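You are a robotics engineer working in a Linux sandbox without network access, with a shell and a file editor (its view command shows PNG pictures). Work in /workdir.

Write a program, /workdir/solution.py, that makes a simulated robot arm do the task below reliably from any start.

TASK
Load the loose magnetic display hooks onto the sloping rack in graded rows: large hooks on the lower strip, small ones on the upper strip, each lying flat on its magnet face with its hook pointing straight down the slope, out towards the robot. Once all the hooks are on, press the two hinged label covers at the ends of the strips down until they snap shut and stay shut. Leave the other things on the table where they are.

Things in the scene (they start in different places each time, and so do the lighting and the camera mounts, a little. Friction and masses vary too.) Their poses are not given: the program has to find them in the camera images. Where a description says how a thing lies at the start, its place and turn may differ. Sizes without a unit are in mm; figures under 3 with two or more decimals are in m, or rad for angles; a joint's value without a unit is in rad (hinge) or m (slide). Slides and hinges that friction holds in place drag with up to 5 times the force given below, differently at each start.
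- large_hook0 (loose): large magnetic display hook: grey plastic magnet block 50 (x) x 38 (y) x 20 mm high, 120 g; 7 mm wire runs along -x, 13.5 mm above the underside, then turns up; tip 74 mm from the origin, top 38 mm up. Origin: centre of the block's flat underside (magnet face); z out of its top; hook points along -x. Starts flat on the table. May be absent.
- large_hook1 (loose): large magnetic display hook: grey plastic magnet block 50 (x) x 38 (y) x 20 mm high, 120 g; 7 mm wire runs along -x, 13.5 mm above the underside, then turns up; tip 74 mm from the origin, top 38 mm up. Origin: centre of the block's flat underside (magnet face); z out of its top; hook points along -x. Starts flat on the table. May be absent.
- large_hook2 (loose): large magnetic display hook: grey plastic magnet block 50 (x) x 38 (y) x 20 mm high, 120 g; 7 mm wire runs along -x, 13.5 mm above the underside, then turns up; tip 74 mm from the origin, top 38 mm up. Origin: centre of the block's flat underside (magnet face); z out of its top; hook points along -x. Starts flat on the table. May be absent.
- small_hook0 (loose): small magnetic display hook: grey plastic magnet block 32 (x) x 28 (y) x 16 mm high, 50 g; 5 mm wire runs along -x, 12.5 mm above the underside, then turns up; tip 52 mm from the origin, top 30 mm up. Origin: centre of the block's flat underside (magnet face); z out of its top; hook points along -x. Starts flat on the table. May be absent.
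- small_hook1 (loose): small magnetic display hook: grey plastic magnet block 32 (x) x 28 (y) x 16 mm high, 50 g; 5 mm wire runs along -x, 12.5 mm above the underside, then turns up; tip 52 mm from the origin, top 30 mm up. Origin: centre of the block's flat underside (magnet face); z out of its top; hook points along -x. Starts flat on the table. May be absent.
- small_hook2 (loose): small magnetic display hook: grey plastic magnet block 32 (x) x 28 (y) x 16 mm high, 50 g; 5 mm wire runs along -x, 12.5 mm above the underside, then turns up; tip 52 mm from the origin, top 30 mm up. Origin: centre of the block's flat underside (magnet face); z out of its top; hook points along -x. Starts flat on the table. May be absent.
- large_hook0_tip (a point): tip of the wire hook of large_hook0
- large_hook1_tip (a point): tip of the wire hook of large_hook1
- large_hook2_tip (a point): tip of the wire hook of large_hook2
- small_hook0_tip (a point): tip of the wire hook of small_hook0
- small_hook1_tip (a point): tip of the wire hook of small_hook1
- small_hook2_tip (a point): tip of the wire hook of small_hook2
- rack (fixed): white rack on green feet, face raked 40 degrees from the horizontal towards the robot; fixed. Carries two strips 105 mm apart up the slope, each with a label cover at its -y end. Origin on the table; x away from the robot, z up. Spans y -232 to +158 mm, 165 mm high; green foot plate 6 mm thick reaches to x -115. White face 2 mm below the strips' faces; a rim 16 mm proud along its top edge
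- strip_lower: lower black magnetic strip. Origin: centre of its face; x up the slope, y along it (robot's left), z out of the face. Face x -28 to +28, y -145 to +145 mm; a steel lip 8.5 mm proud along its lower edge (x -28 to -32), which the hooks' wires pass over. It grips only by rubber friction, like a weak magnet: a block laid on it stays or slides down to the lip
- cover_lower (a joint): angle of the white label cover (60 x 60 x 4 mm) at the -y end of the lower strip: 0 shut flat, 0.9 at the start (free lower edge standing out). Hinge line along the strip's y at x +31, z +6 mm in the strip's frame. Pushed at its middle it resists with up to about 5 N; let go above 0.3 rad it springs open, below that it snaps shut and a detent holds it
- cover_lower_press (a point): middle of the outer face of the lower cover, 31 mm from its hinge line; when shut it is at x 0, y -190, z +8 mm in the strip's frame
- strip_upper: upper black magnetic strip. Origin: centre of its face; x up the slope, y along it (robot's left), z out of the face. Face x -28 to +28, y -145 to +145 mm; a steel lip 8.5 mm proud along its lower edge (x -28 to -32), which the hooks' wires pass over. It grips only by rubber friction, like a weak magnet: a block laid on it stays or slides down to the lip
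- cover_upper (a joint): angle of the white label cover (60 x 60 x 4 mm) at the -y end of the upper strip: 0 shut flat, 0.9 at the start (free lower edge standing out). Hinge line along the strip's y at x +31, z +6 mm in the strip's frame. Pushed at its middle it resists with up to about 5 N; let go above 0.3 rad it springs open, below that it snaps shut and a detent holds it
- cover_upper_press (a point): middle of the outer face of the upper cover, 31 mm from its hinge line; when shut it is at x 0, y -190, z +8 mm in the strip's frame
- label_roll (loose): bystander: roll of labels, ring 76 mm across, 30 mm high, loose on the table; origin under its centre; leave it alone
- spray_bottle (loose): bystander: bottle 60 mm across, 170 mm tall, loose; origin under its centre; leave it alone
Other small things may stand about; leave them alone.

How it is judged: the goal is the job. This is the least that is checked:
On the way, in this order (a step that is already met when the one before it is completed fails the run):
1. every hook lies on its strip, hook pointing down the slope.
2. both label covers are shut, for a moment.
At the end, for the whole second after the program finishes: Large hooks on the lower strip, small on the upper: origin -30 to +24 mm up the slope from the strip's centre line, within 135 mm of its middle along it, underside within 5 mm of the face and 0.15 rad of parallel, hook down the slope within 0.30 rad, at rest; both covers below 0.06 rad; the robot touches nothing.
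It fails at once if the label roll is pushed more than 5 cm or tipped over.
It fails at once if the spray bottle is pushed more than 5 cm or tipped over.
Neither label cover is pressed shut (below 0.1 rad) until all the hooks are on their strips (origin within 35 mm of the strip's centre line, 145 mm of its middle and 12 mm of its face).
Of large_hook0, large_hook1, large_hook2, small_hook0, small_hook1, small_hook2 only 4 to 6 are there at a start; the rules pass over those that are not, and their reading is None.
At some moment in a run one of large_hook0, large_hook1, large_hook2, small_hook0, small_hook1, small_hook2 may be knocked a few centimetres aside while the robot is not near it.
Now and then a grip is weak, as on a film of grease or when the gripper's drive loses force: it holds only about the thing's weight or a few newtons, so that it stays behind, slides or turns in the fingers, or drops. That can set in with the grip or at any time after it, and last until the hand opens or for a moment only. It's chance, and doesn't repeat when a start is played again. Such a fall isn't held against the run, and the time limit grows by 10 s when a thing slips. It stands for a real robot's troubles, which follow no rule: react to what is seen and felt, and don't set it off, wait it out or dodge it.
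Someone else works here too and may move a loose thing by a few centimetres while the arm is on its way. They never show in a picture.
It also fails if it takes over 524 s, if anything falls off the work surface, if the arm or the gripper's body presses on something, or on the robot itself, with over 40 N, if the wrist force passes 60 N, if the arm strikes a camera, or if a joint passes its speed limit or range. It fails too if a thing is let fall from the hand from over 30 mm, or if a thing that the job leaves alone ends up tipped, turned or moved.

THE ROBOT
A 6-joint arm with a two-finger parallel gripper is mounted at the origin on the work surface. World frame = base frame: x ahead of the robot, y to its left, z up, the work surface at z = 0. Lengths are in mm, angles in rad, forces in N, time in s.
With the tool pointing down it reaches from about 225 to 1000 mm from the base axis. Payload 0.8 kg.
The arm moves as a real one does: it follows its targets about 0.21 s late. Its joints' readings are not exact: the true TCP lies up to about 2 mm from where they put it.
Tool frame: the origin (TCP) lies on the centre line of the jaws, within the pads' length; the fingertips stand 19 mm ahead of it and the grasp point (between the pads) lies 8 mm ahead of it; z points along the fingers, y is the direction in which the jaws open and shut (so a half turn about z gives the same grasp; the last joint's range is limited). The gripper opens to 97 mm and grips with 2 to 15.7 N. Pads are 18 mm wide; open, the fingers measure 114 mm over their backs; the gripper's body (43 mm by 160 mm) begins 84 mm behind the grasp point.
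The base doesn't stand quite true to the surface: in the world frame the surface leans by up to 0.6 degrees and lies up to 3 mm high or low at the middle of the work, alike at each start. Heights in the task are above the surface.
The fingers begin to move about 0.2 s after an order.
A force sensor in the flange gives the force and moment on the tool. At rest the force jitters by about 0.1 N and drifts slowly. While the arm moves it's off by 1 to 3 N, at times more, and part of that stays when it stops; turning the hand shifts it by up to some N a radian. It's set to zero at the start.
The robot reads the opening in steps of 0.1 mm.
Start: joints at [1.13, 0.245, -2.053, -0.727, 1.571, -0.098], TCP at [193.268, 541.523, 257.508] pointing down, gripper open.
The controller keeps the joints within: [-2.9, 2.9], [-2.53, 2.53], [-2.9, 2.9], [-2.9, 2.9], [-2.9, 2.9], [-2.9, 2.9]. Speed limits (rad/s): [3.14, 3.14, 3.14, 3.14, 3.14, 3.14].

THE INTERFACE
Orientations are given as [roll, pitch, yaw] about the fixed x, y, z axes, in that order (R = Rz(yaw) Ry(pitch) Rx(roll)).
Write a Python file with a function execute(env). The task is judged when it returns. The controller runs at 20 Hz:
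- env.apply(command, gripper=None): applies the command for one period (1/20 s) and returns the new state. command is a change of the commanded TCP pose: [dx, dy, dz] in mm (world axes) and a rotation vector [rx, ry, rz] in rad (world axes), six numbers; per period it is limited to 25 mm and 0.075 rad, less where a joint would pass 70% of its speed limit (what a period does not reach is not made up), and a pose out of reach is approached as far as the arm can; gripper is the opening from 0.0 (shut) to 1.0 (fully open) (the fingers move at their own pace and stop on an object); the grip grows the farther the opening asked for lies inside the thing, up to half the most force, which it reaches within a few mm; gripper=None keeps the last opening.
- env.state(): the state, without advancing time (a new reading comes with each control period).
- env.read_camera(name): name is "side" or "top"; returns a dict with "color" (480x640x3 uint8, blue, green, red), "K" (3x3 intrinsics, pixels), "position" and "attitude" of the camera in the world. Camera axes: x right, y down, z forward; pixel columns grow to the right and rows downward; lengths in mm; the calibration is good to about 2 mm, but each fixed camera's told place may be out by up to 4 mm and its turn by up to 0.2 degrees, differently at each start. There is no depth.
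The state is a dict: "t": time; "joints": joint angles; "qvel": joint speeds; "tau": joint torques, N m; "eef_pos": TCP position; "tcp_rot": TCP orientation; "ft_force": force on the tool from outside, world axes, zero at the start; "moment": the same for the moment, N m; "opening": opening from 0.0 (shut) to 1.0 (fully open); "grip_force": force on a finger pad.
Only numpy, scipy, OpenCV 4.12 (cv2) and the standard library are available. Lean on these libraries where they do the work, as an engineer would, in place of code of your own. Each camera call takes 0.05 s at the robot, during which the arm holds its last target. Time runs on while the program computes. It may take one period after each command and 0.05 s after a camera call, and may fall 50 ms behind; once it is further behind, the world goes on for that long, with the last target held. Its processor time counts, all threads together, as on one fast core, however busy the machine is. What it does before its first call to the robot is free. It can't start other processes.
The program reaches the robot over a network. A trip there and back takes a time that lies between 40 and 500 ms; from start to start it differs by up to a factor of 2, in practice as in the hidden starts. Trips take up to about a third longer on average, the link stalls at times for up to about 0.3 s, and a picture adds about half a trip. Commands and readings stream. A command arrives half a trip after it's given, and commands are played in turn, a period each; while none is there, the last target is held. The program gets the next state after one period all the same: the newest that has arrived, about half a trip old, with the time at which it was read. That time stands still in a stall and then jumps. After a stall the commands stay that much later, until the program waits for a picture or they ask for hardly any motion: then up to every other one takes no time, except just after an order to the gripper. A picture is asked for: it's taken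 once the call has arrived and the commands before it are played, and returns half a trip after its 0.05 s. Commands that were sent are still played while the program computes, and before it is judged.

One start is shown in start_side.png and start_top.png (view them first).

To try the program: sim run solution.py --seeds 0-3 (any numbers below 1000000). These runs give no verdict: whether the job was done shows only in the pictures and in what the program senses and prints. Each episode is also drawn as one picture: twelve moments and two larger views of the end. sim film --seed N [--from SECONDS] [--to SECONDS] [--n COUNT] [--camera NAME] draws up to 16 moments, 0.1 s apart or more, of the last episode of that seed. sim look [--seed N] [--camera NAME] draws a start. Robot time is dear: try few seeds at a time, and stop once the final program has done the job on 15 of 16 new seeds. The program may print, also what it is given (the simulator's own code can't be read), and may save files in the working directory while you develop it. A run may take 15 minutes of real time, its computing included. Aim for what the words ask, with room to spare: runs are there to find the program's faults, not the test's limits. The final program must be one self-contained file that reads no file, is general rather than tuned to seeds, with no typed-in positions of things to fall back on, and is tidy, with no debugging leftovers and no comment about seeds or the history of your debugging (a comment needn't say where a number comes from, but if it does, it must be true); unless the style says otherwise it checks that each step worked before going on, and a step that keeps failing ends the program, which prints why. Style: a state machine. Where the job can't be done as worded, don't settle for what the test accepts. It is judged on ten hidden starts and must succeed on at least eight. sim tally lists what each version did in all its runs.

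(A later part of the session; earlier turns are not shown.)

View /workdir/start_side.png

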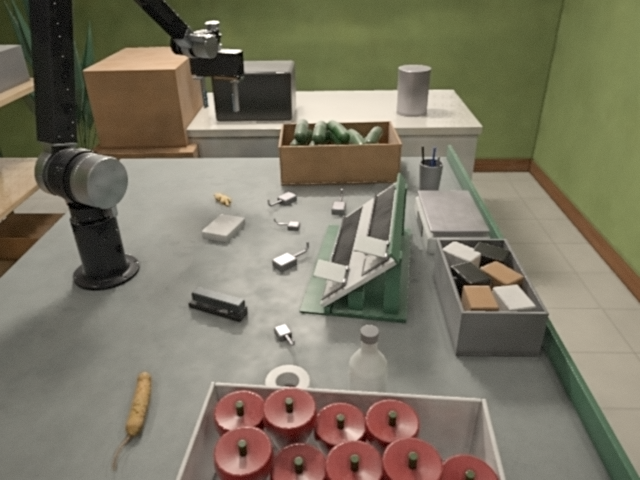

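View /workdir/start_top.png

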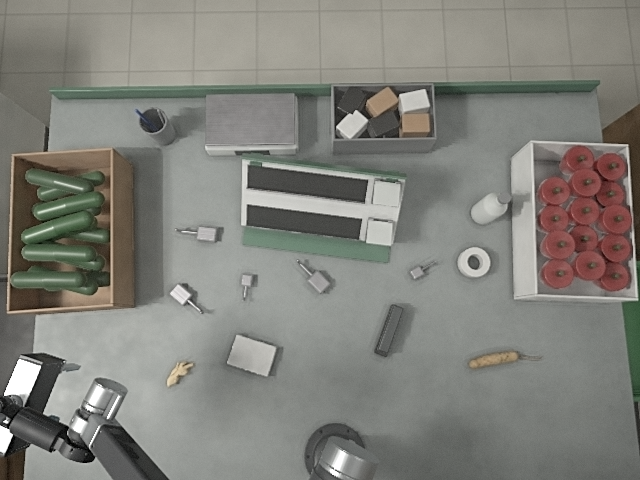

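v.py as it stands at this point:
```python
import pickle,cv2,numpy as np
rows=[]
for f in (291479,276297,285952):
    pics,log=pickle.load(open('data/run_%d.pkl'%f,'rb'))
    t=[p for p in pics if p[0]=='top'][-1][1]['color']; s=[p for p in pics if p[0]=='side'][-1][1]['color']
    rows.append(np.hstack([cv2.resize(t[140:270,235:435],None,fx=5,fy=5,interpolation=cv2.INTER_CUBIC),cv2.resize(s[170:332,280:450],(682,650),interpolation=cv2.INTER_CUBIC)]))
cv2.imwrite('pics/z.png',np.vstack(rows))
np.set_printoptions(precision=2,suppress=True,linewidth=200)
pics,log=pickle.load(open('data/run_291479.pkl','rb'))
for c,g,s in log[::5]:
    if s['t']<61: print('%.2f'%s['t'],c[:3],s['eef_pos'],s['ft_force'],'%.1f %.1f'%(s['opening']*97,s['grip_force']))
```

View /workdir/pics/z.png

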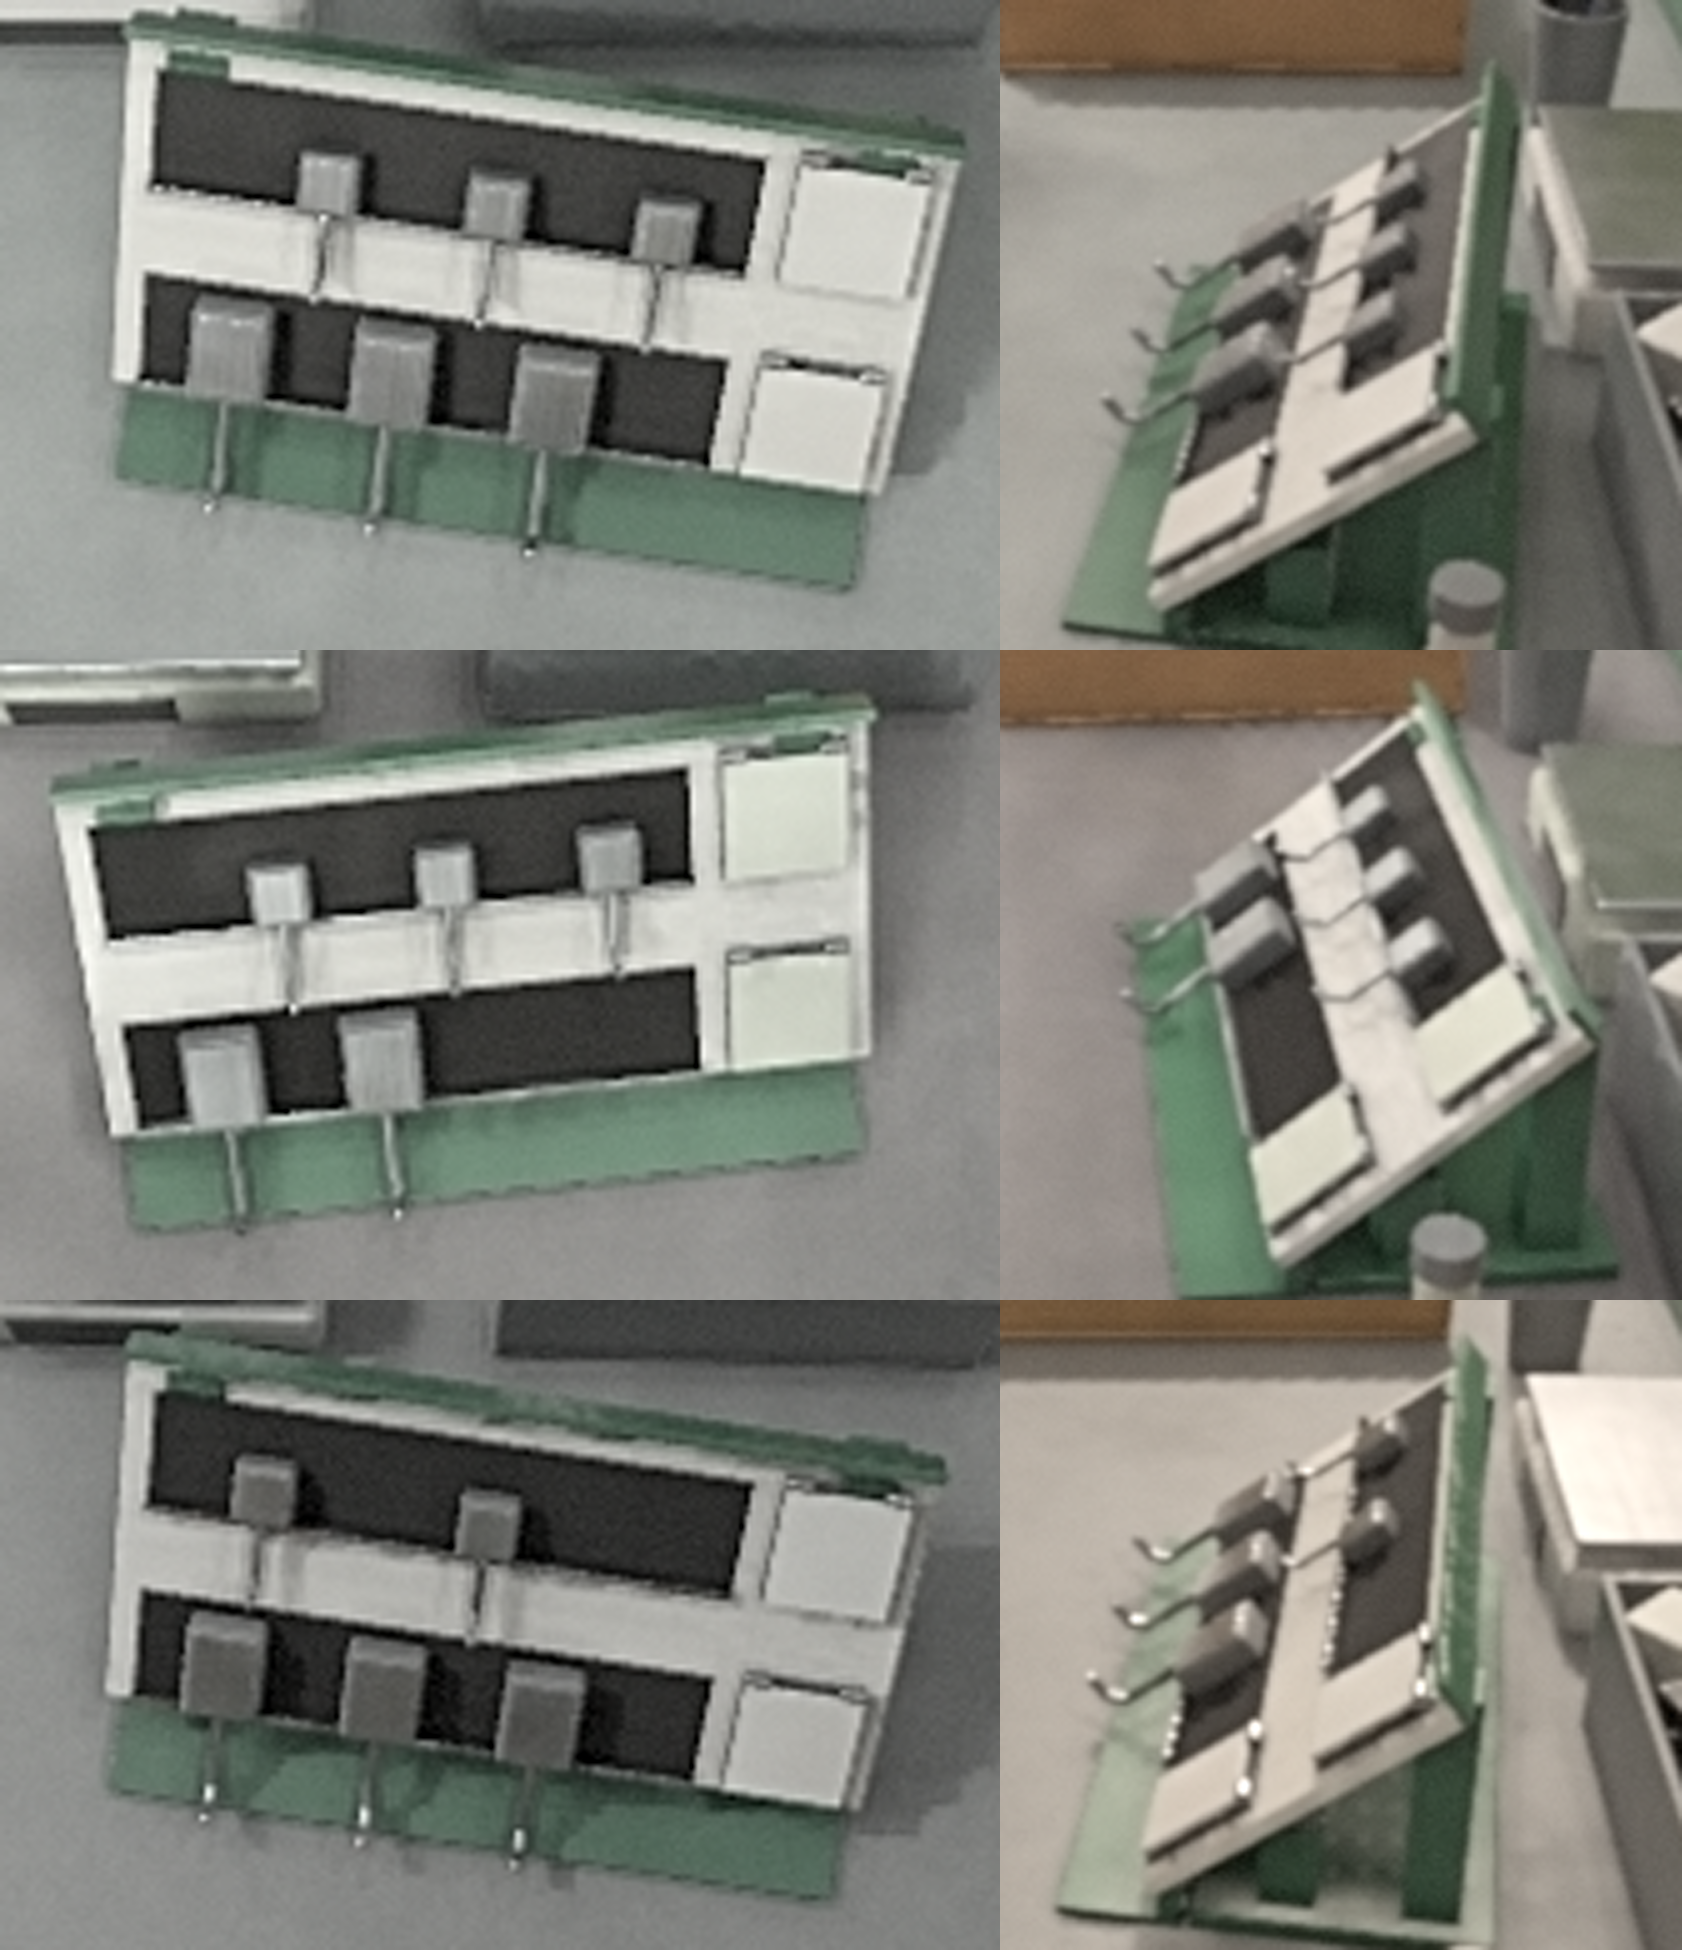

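```bash
cd /workdir; cat > cap2.py <<'E'
import pickle,time
def execute(env):
    d={n:[env.read_camera(n)] for n in ('top','side')}
    pickle.dump(d,open('/workdir/data/cap_%d_x%d.pkl'%(time.time()*1000,d['top'][0]['color'].sum()),'wb'))
E
sim run cap2.py --seeds 16-47 | tail -1; cat > v.py <<'E'
import pickle,cv2,numpy as np
np.set_printoptions(precision=2,suppress=True,linewidth=200)
for f,a,b,k in ((285952,50,55,6),(276297,25.5,29.5,3),(291479,269,273.5,3)):
  pics,log=pickle.load(open('data/run_%d.pkl'%f,'rb'))
  for c,g,s in log[::k]:
    if a<s['t']<b: print('%.2f'%s['t'],s['eef_pos'],s['ft_force'],'%.1f %.1f'%(s['opening']*97,s['grip_force']))
  print()
E
python3 v.py
```

```text
32 run
50.19 [336.9  475.5  254.14] [-0.06 -1.57 -0.21] 55.9 0.0
50.48 [413.59 417.43 250.21] [-0.96  0.88 -0.99] 55.9 0.0
50.79 [500.32 320.47 244.94] [ 0.11  0.1  -0.54] 55.9 0.0
51.09 [567.14 198.86 239.35] [ 0.63 -0.44 -2.1 ] 55.9 0.0
51.38 [603.08  72.05 234.1 ] [-0.19 -1.74  0.32] 55.9 0.0
51.69 [610.47 -64.58 228.68] [-0.98 -1.95  0.91] 55.9 0.0
51.98 [ 595.7  -167.34  224.61] [-1.53 -0.04  2.28] 55.9 0.0
52.29 [ 570.65 -249.26  221.26] [-1.77 -0.24 -0.8 ] 55.9 0.0
52.52 [ 556.48 -283.47  218.75] [-1.17 -1.26  0.13] 55.9 0.0
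52.89 [ 552.08 -300.91  211.27] [-1.53 -1.33  1.18] 55.9 0.0
53.20 [ 552.25 -301.73  161.19] [-2.21 -0.98  0.73] 55.9 0.0
53.50 [ 551.74 -301.48   98.42] [-1.33 -1.58 -1.63] 55.9 0.0
53.77 [ 549.9  -300.42   71.22] [-0.68 -0.23 -0.43] 55.9 0.0
54.09 [ 549.23 -300.13   68.62] [-1.28 -1.35  0.36] 55.9 0.0

25.57 [454.69 -38.11  22.03] [-1.92 -0.53  0.06] 55.9 0.0
25.73 [454.43 -38.05  21.37] [-1.35 -0.53  0.04] 55.9 0.0
25.84 [454.37 -37.97  21.17] [-1.41 -0.4  -0.05] 55.9 0.0
26.02 [454.34 -37.96  21.08] [-1.65 -0.38 -0.15] 55.9 0.0
26.16 [454.33 -37.96  21.05] [-1.49 -0.67 -0.06] 55.9 0.0
26.33 [454.33 -37.96  21.05] [-1.43 -0.55  0.09] 55.9 0.0
26.48 [454.33 -37.96  21.05] [-1.53 -0.3   0.05] 42.3 0.0
26.62 [454.34 -37.96  21.06] [-1.77 -0.4  -0.06] 28.2 7.8
26.75 [454.34 -37.96  21.06] [-1.76 -0.54 -0.07] 28.2 7.8
26.80 [454.36 -37.97  21.07] [-1.74 -0.69  0.39] 28.1 2.8
27.05 [454.36 -37.96  21.07] [-1.62 -0.47  0.55] 28.1 2.3
27.23 [454.36 -37.96  21.07] [-1.33 -0.76  0.31] 28.1 2.3
27.38 [454.36 -37.96  21.07] [-1.6  -0.6   0.22] 28.1 2.3
27.47 [454.36 -37.97  21.07] [-1.72 -0.58  0.33] 28.1 2.3
27.68 [451.92 -37.46  24.  ] [-1.16 -1.49 -0.1 ] 28.1 2.3
27.75 [452.36 -37.54  30.67] [-2.71 -0.06 -0.46] 28.1 2.3
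27.97 [454.01 -37.89  54.1 ] [-2.03 -0.43  0.16] 16.2 0.0
28.12 [454.16 -37.92  65.02] [-1.3  -0.53  0.44] 15.9 0.0
28.27 [453.48 -35.82  68.12] [-2.3  -1.98  0.12] 15.9 0.0
28.41 [451.57 -26.61  69.03] [-2.68 -1.42 -0.65] 15.9 0.0
28.58 [450.75 -21.02  69.42] [-2.28 -1.3  -0.07] 30.9 0.0
28.68 [450.71 -19.54  69.54] [-2.58 -1.15 -0.33] 41.5 0.0
28.83 [450.71 -18.13  69.66] [-2.39 -0.86 -0.39] 43.9 0.0
29.02 [450.72 -17.5   69.73] [-2.11 -0.74 -0.39] 44.0 0.0
29.16 [450.72 -17.35  69.75] [-1.99 -0.35 -0.54] 44.0 0.0
29.32 [450.72 -17.31  69.77] [-2.28 -0.79 -0.77] 44.0 0.0
29.48 [450.65 -17.31  71.79] [-2.52 -0.36 -0.45] 44.0 0.0

269.16 [641.8  290.77  22.16] [ 6.56 -8.39  0.58] 80.0 0.0
269.29 [641.67 290.72  21.61] [ 5.77 -8.32  0.18] 80.0 0.0
269.39 [641.63 290.7   21.45] [ 6.04 -8.33 -0.13] 80.0 0.0
269.58 [641.6  290.7   21.35] [ 6.12 -8.54 -0.14] 80.0 0.0
269.76 [641.6  290.7   21.33] [ 6.12 -8.36 -0.06] 80.0 0.0
269.86 [641.6  290.7   21.32] [ 5.99 -8.34 -0.06] 80.0 0.0
270.01 [641.6  290.7   21.32] [ 6.13 -8.27 -0.44] 80.0 0.0
270.20 [641.6  290.7   21.32] [ 6.04 -8.49 -0.06] 78.3 0.0
270.32 [641.61 290.69  21.32] [ 6.02 -8.33 -0.14] 62.7 0.0
270.51 [641.17 290.53  21.05] [ 5.27 -8.09  0.91] 38.1 7.8
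270.61 [641.17 290.54  21.05] [ 5.79 -8.23  0.51] 38.1 7.8
270.79 [641.16 290.54  21.05] [ 5.9  -7.95  0.27] 38.1 5.7
270.93 [641.16 290.54  21.05] [ 5.98 -8.14  0.22] 38.1 5.7
271.08 [641.16 290.53  21.05] [ 5.91 -7.68  0.22] 38.1 5.7
271.25 [641.16 290.54  21.05] [ 5.98 -8.03  0.21] 38.1 5.7
271.33 [641.16 290.54  21.05] [ 5.8  -8.01  0.22] 38.1 5.7
271.53 [641.16 290.54  21.04] [ 6.12 -7.97  0.09] 38.1 5.7
271.66 [639.55 289.97  21.65] [ 7.38 -7.87 -0.97] 38.1 5.7
271.77 [639.5  289.94  30.86] [ 6.91 -8.7  -2.03] 38.1 5.7
272.01 [641.39 290.6   58.42] [ 5.9  -8.3   0.44] 26.2 0.0
272.13 [641.48 290.64  65.88] [ 6.14 -8.01 -0.3 ] 26.1 0.0
272.26 [638.72 289.65  68.25] [ 5.72 -8.31 -0.4 ] 25.9 0.0
272.45 [618.07 291.31  68.24] [ 6.6  -8.02  0.58] 25.9 0.0
272.58 [593.85 295.78  68.38] [ 5.19 -8.07 -0.25] 25.9 0.0
272.73 [574.65 299.29  68.72] [ 5.82 -8.5  -0.01] 27.7 0.0
272.89 [569.53 301.35  69.11] [ 6.47 -8.42 -0.34] 48.1 0.0
273.02 [568.22 302.01  69.02] [ 7.   -7.91 -0.49] 53.7 0.0
273.14 [567.75 302.28  69.03] [ 6.52 -7.6  -0.54] 53.9 0.0
273.29 [567.49 302.47  69.09] [ 6.83 -7.85 -0.17] 54.0 0.0
```

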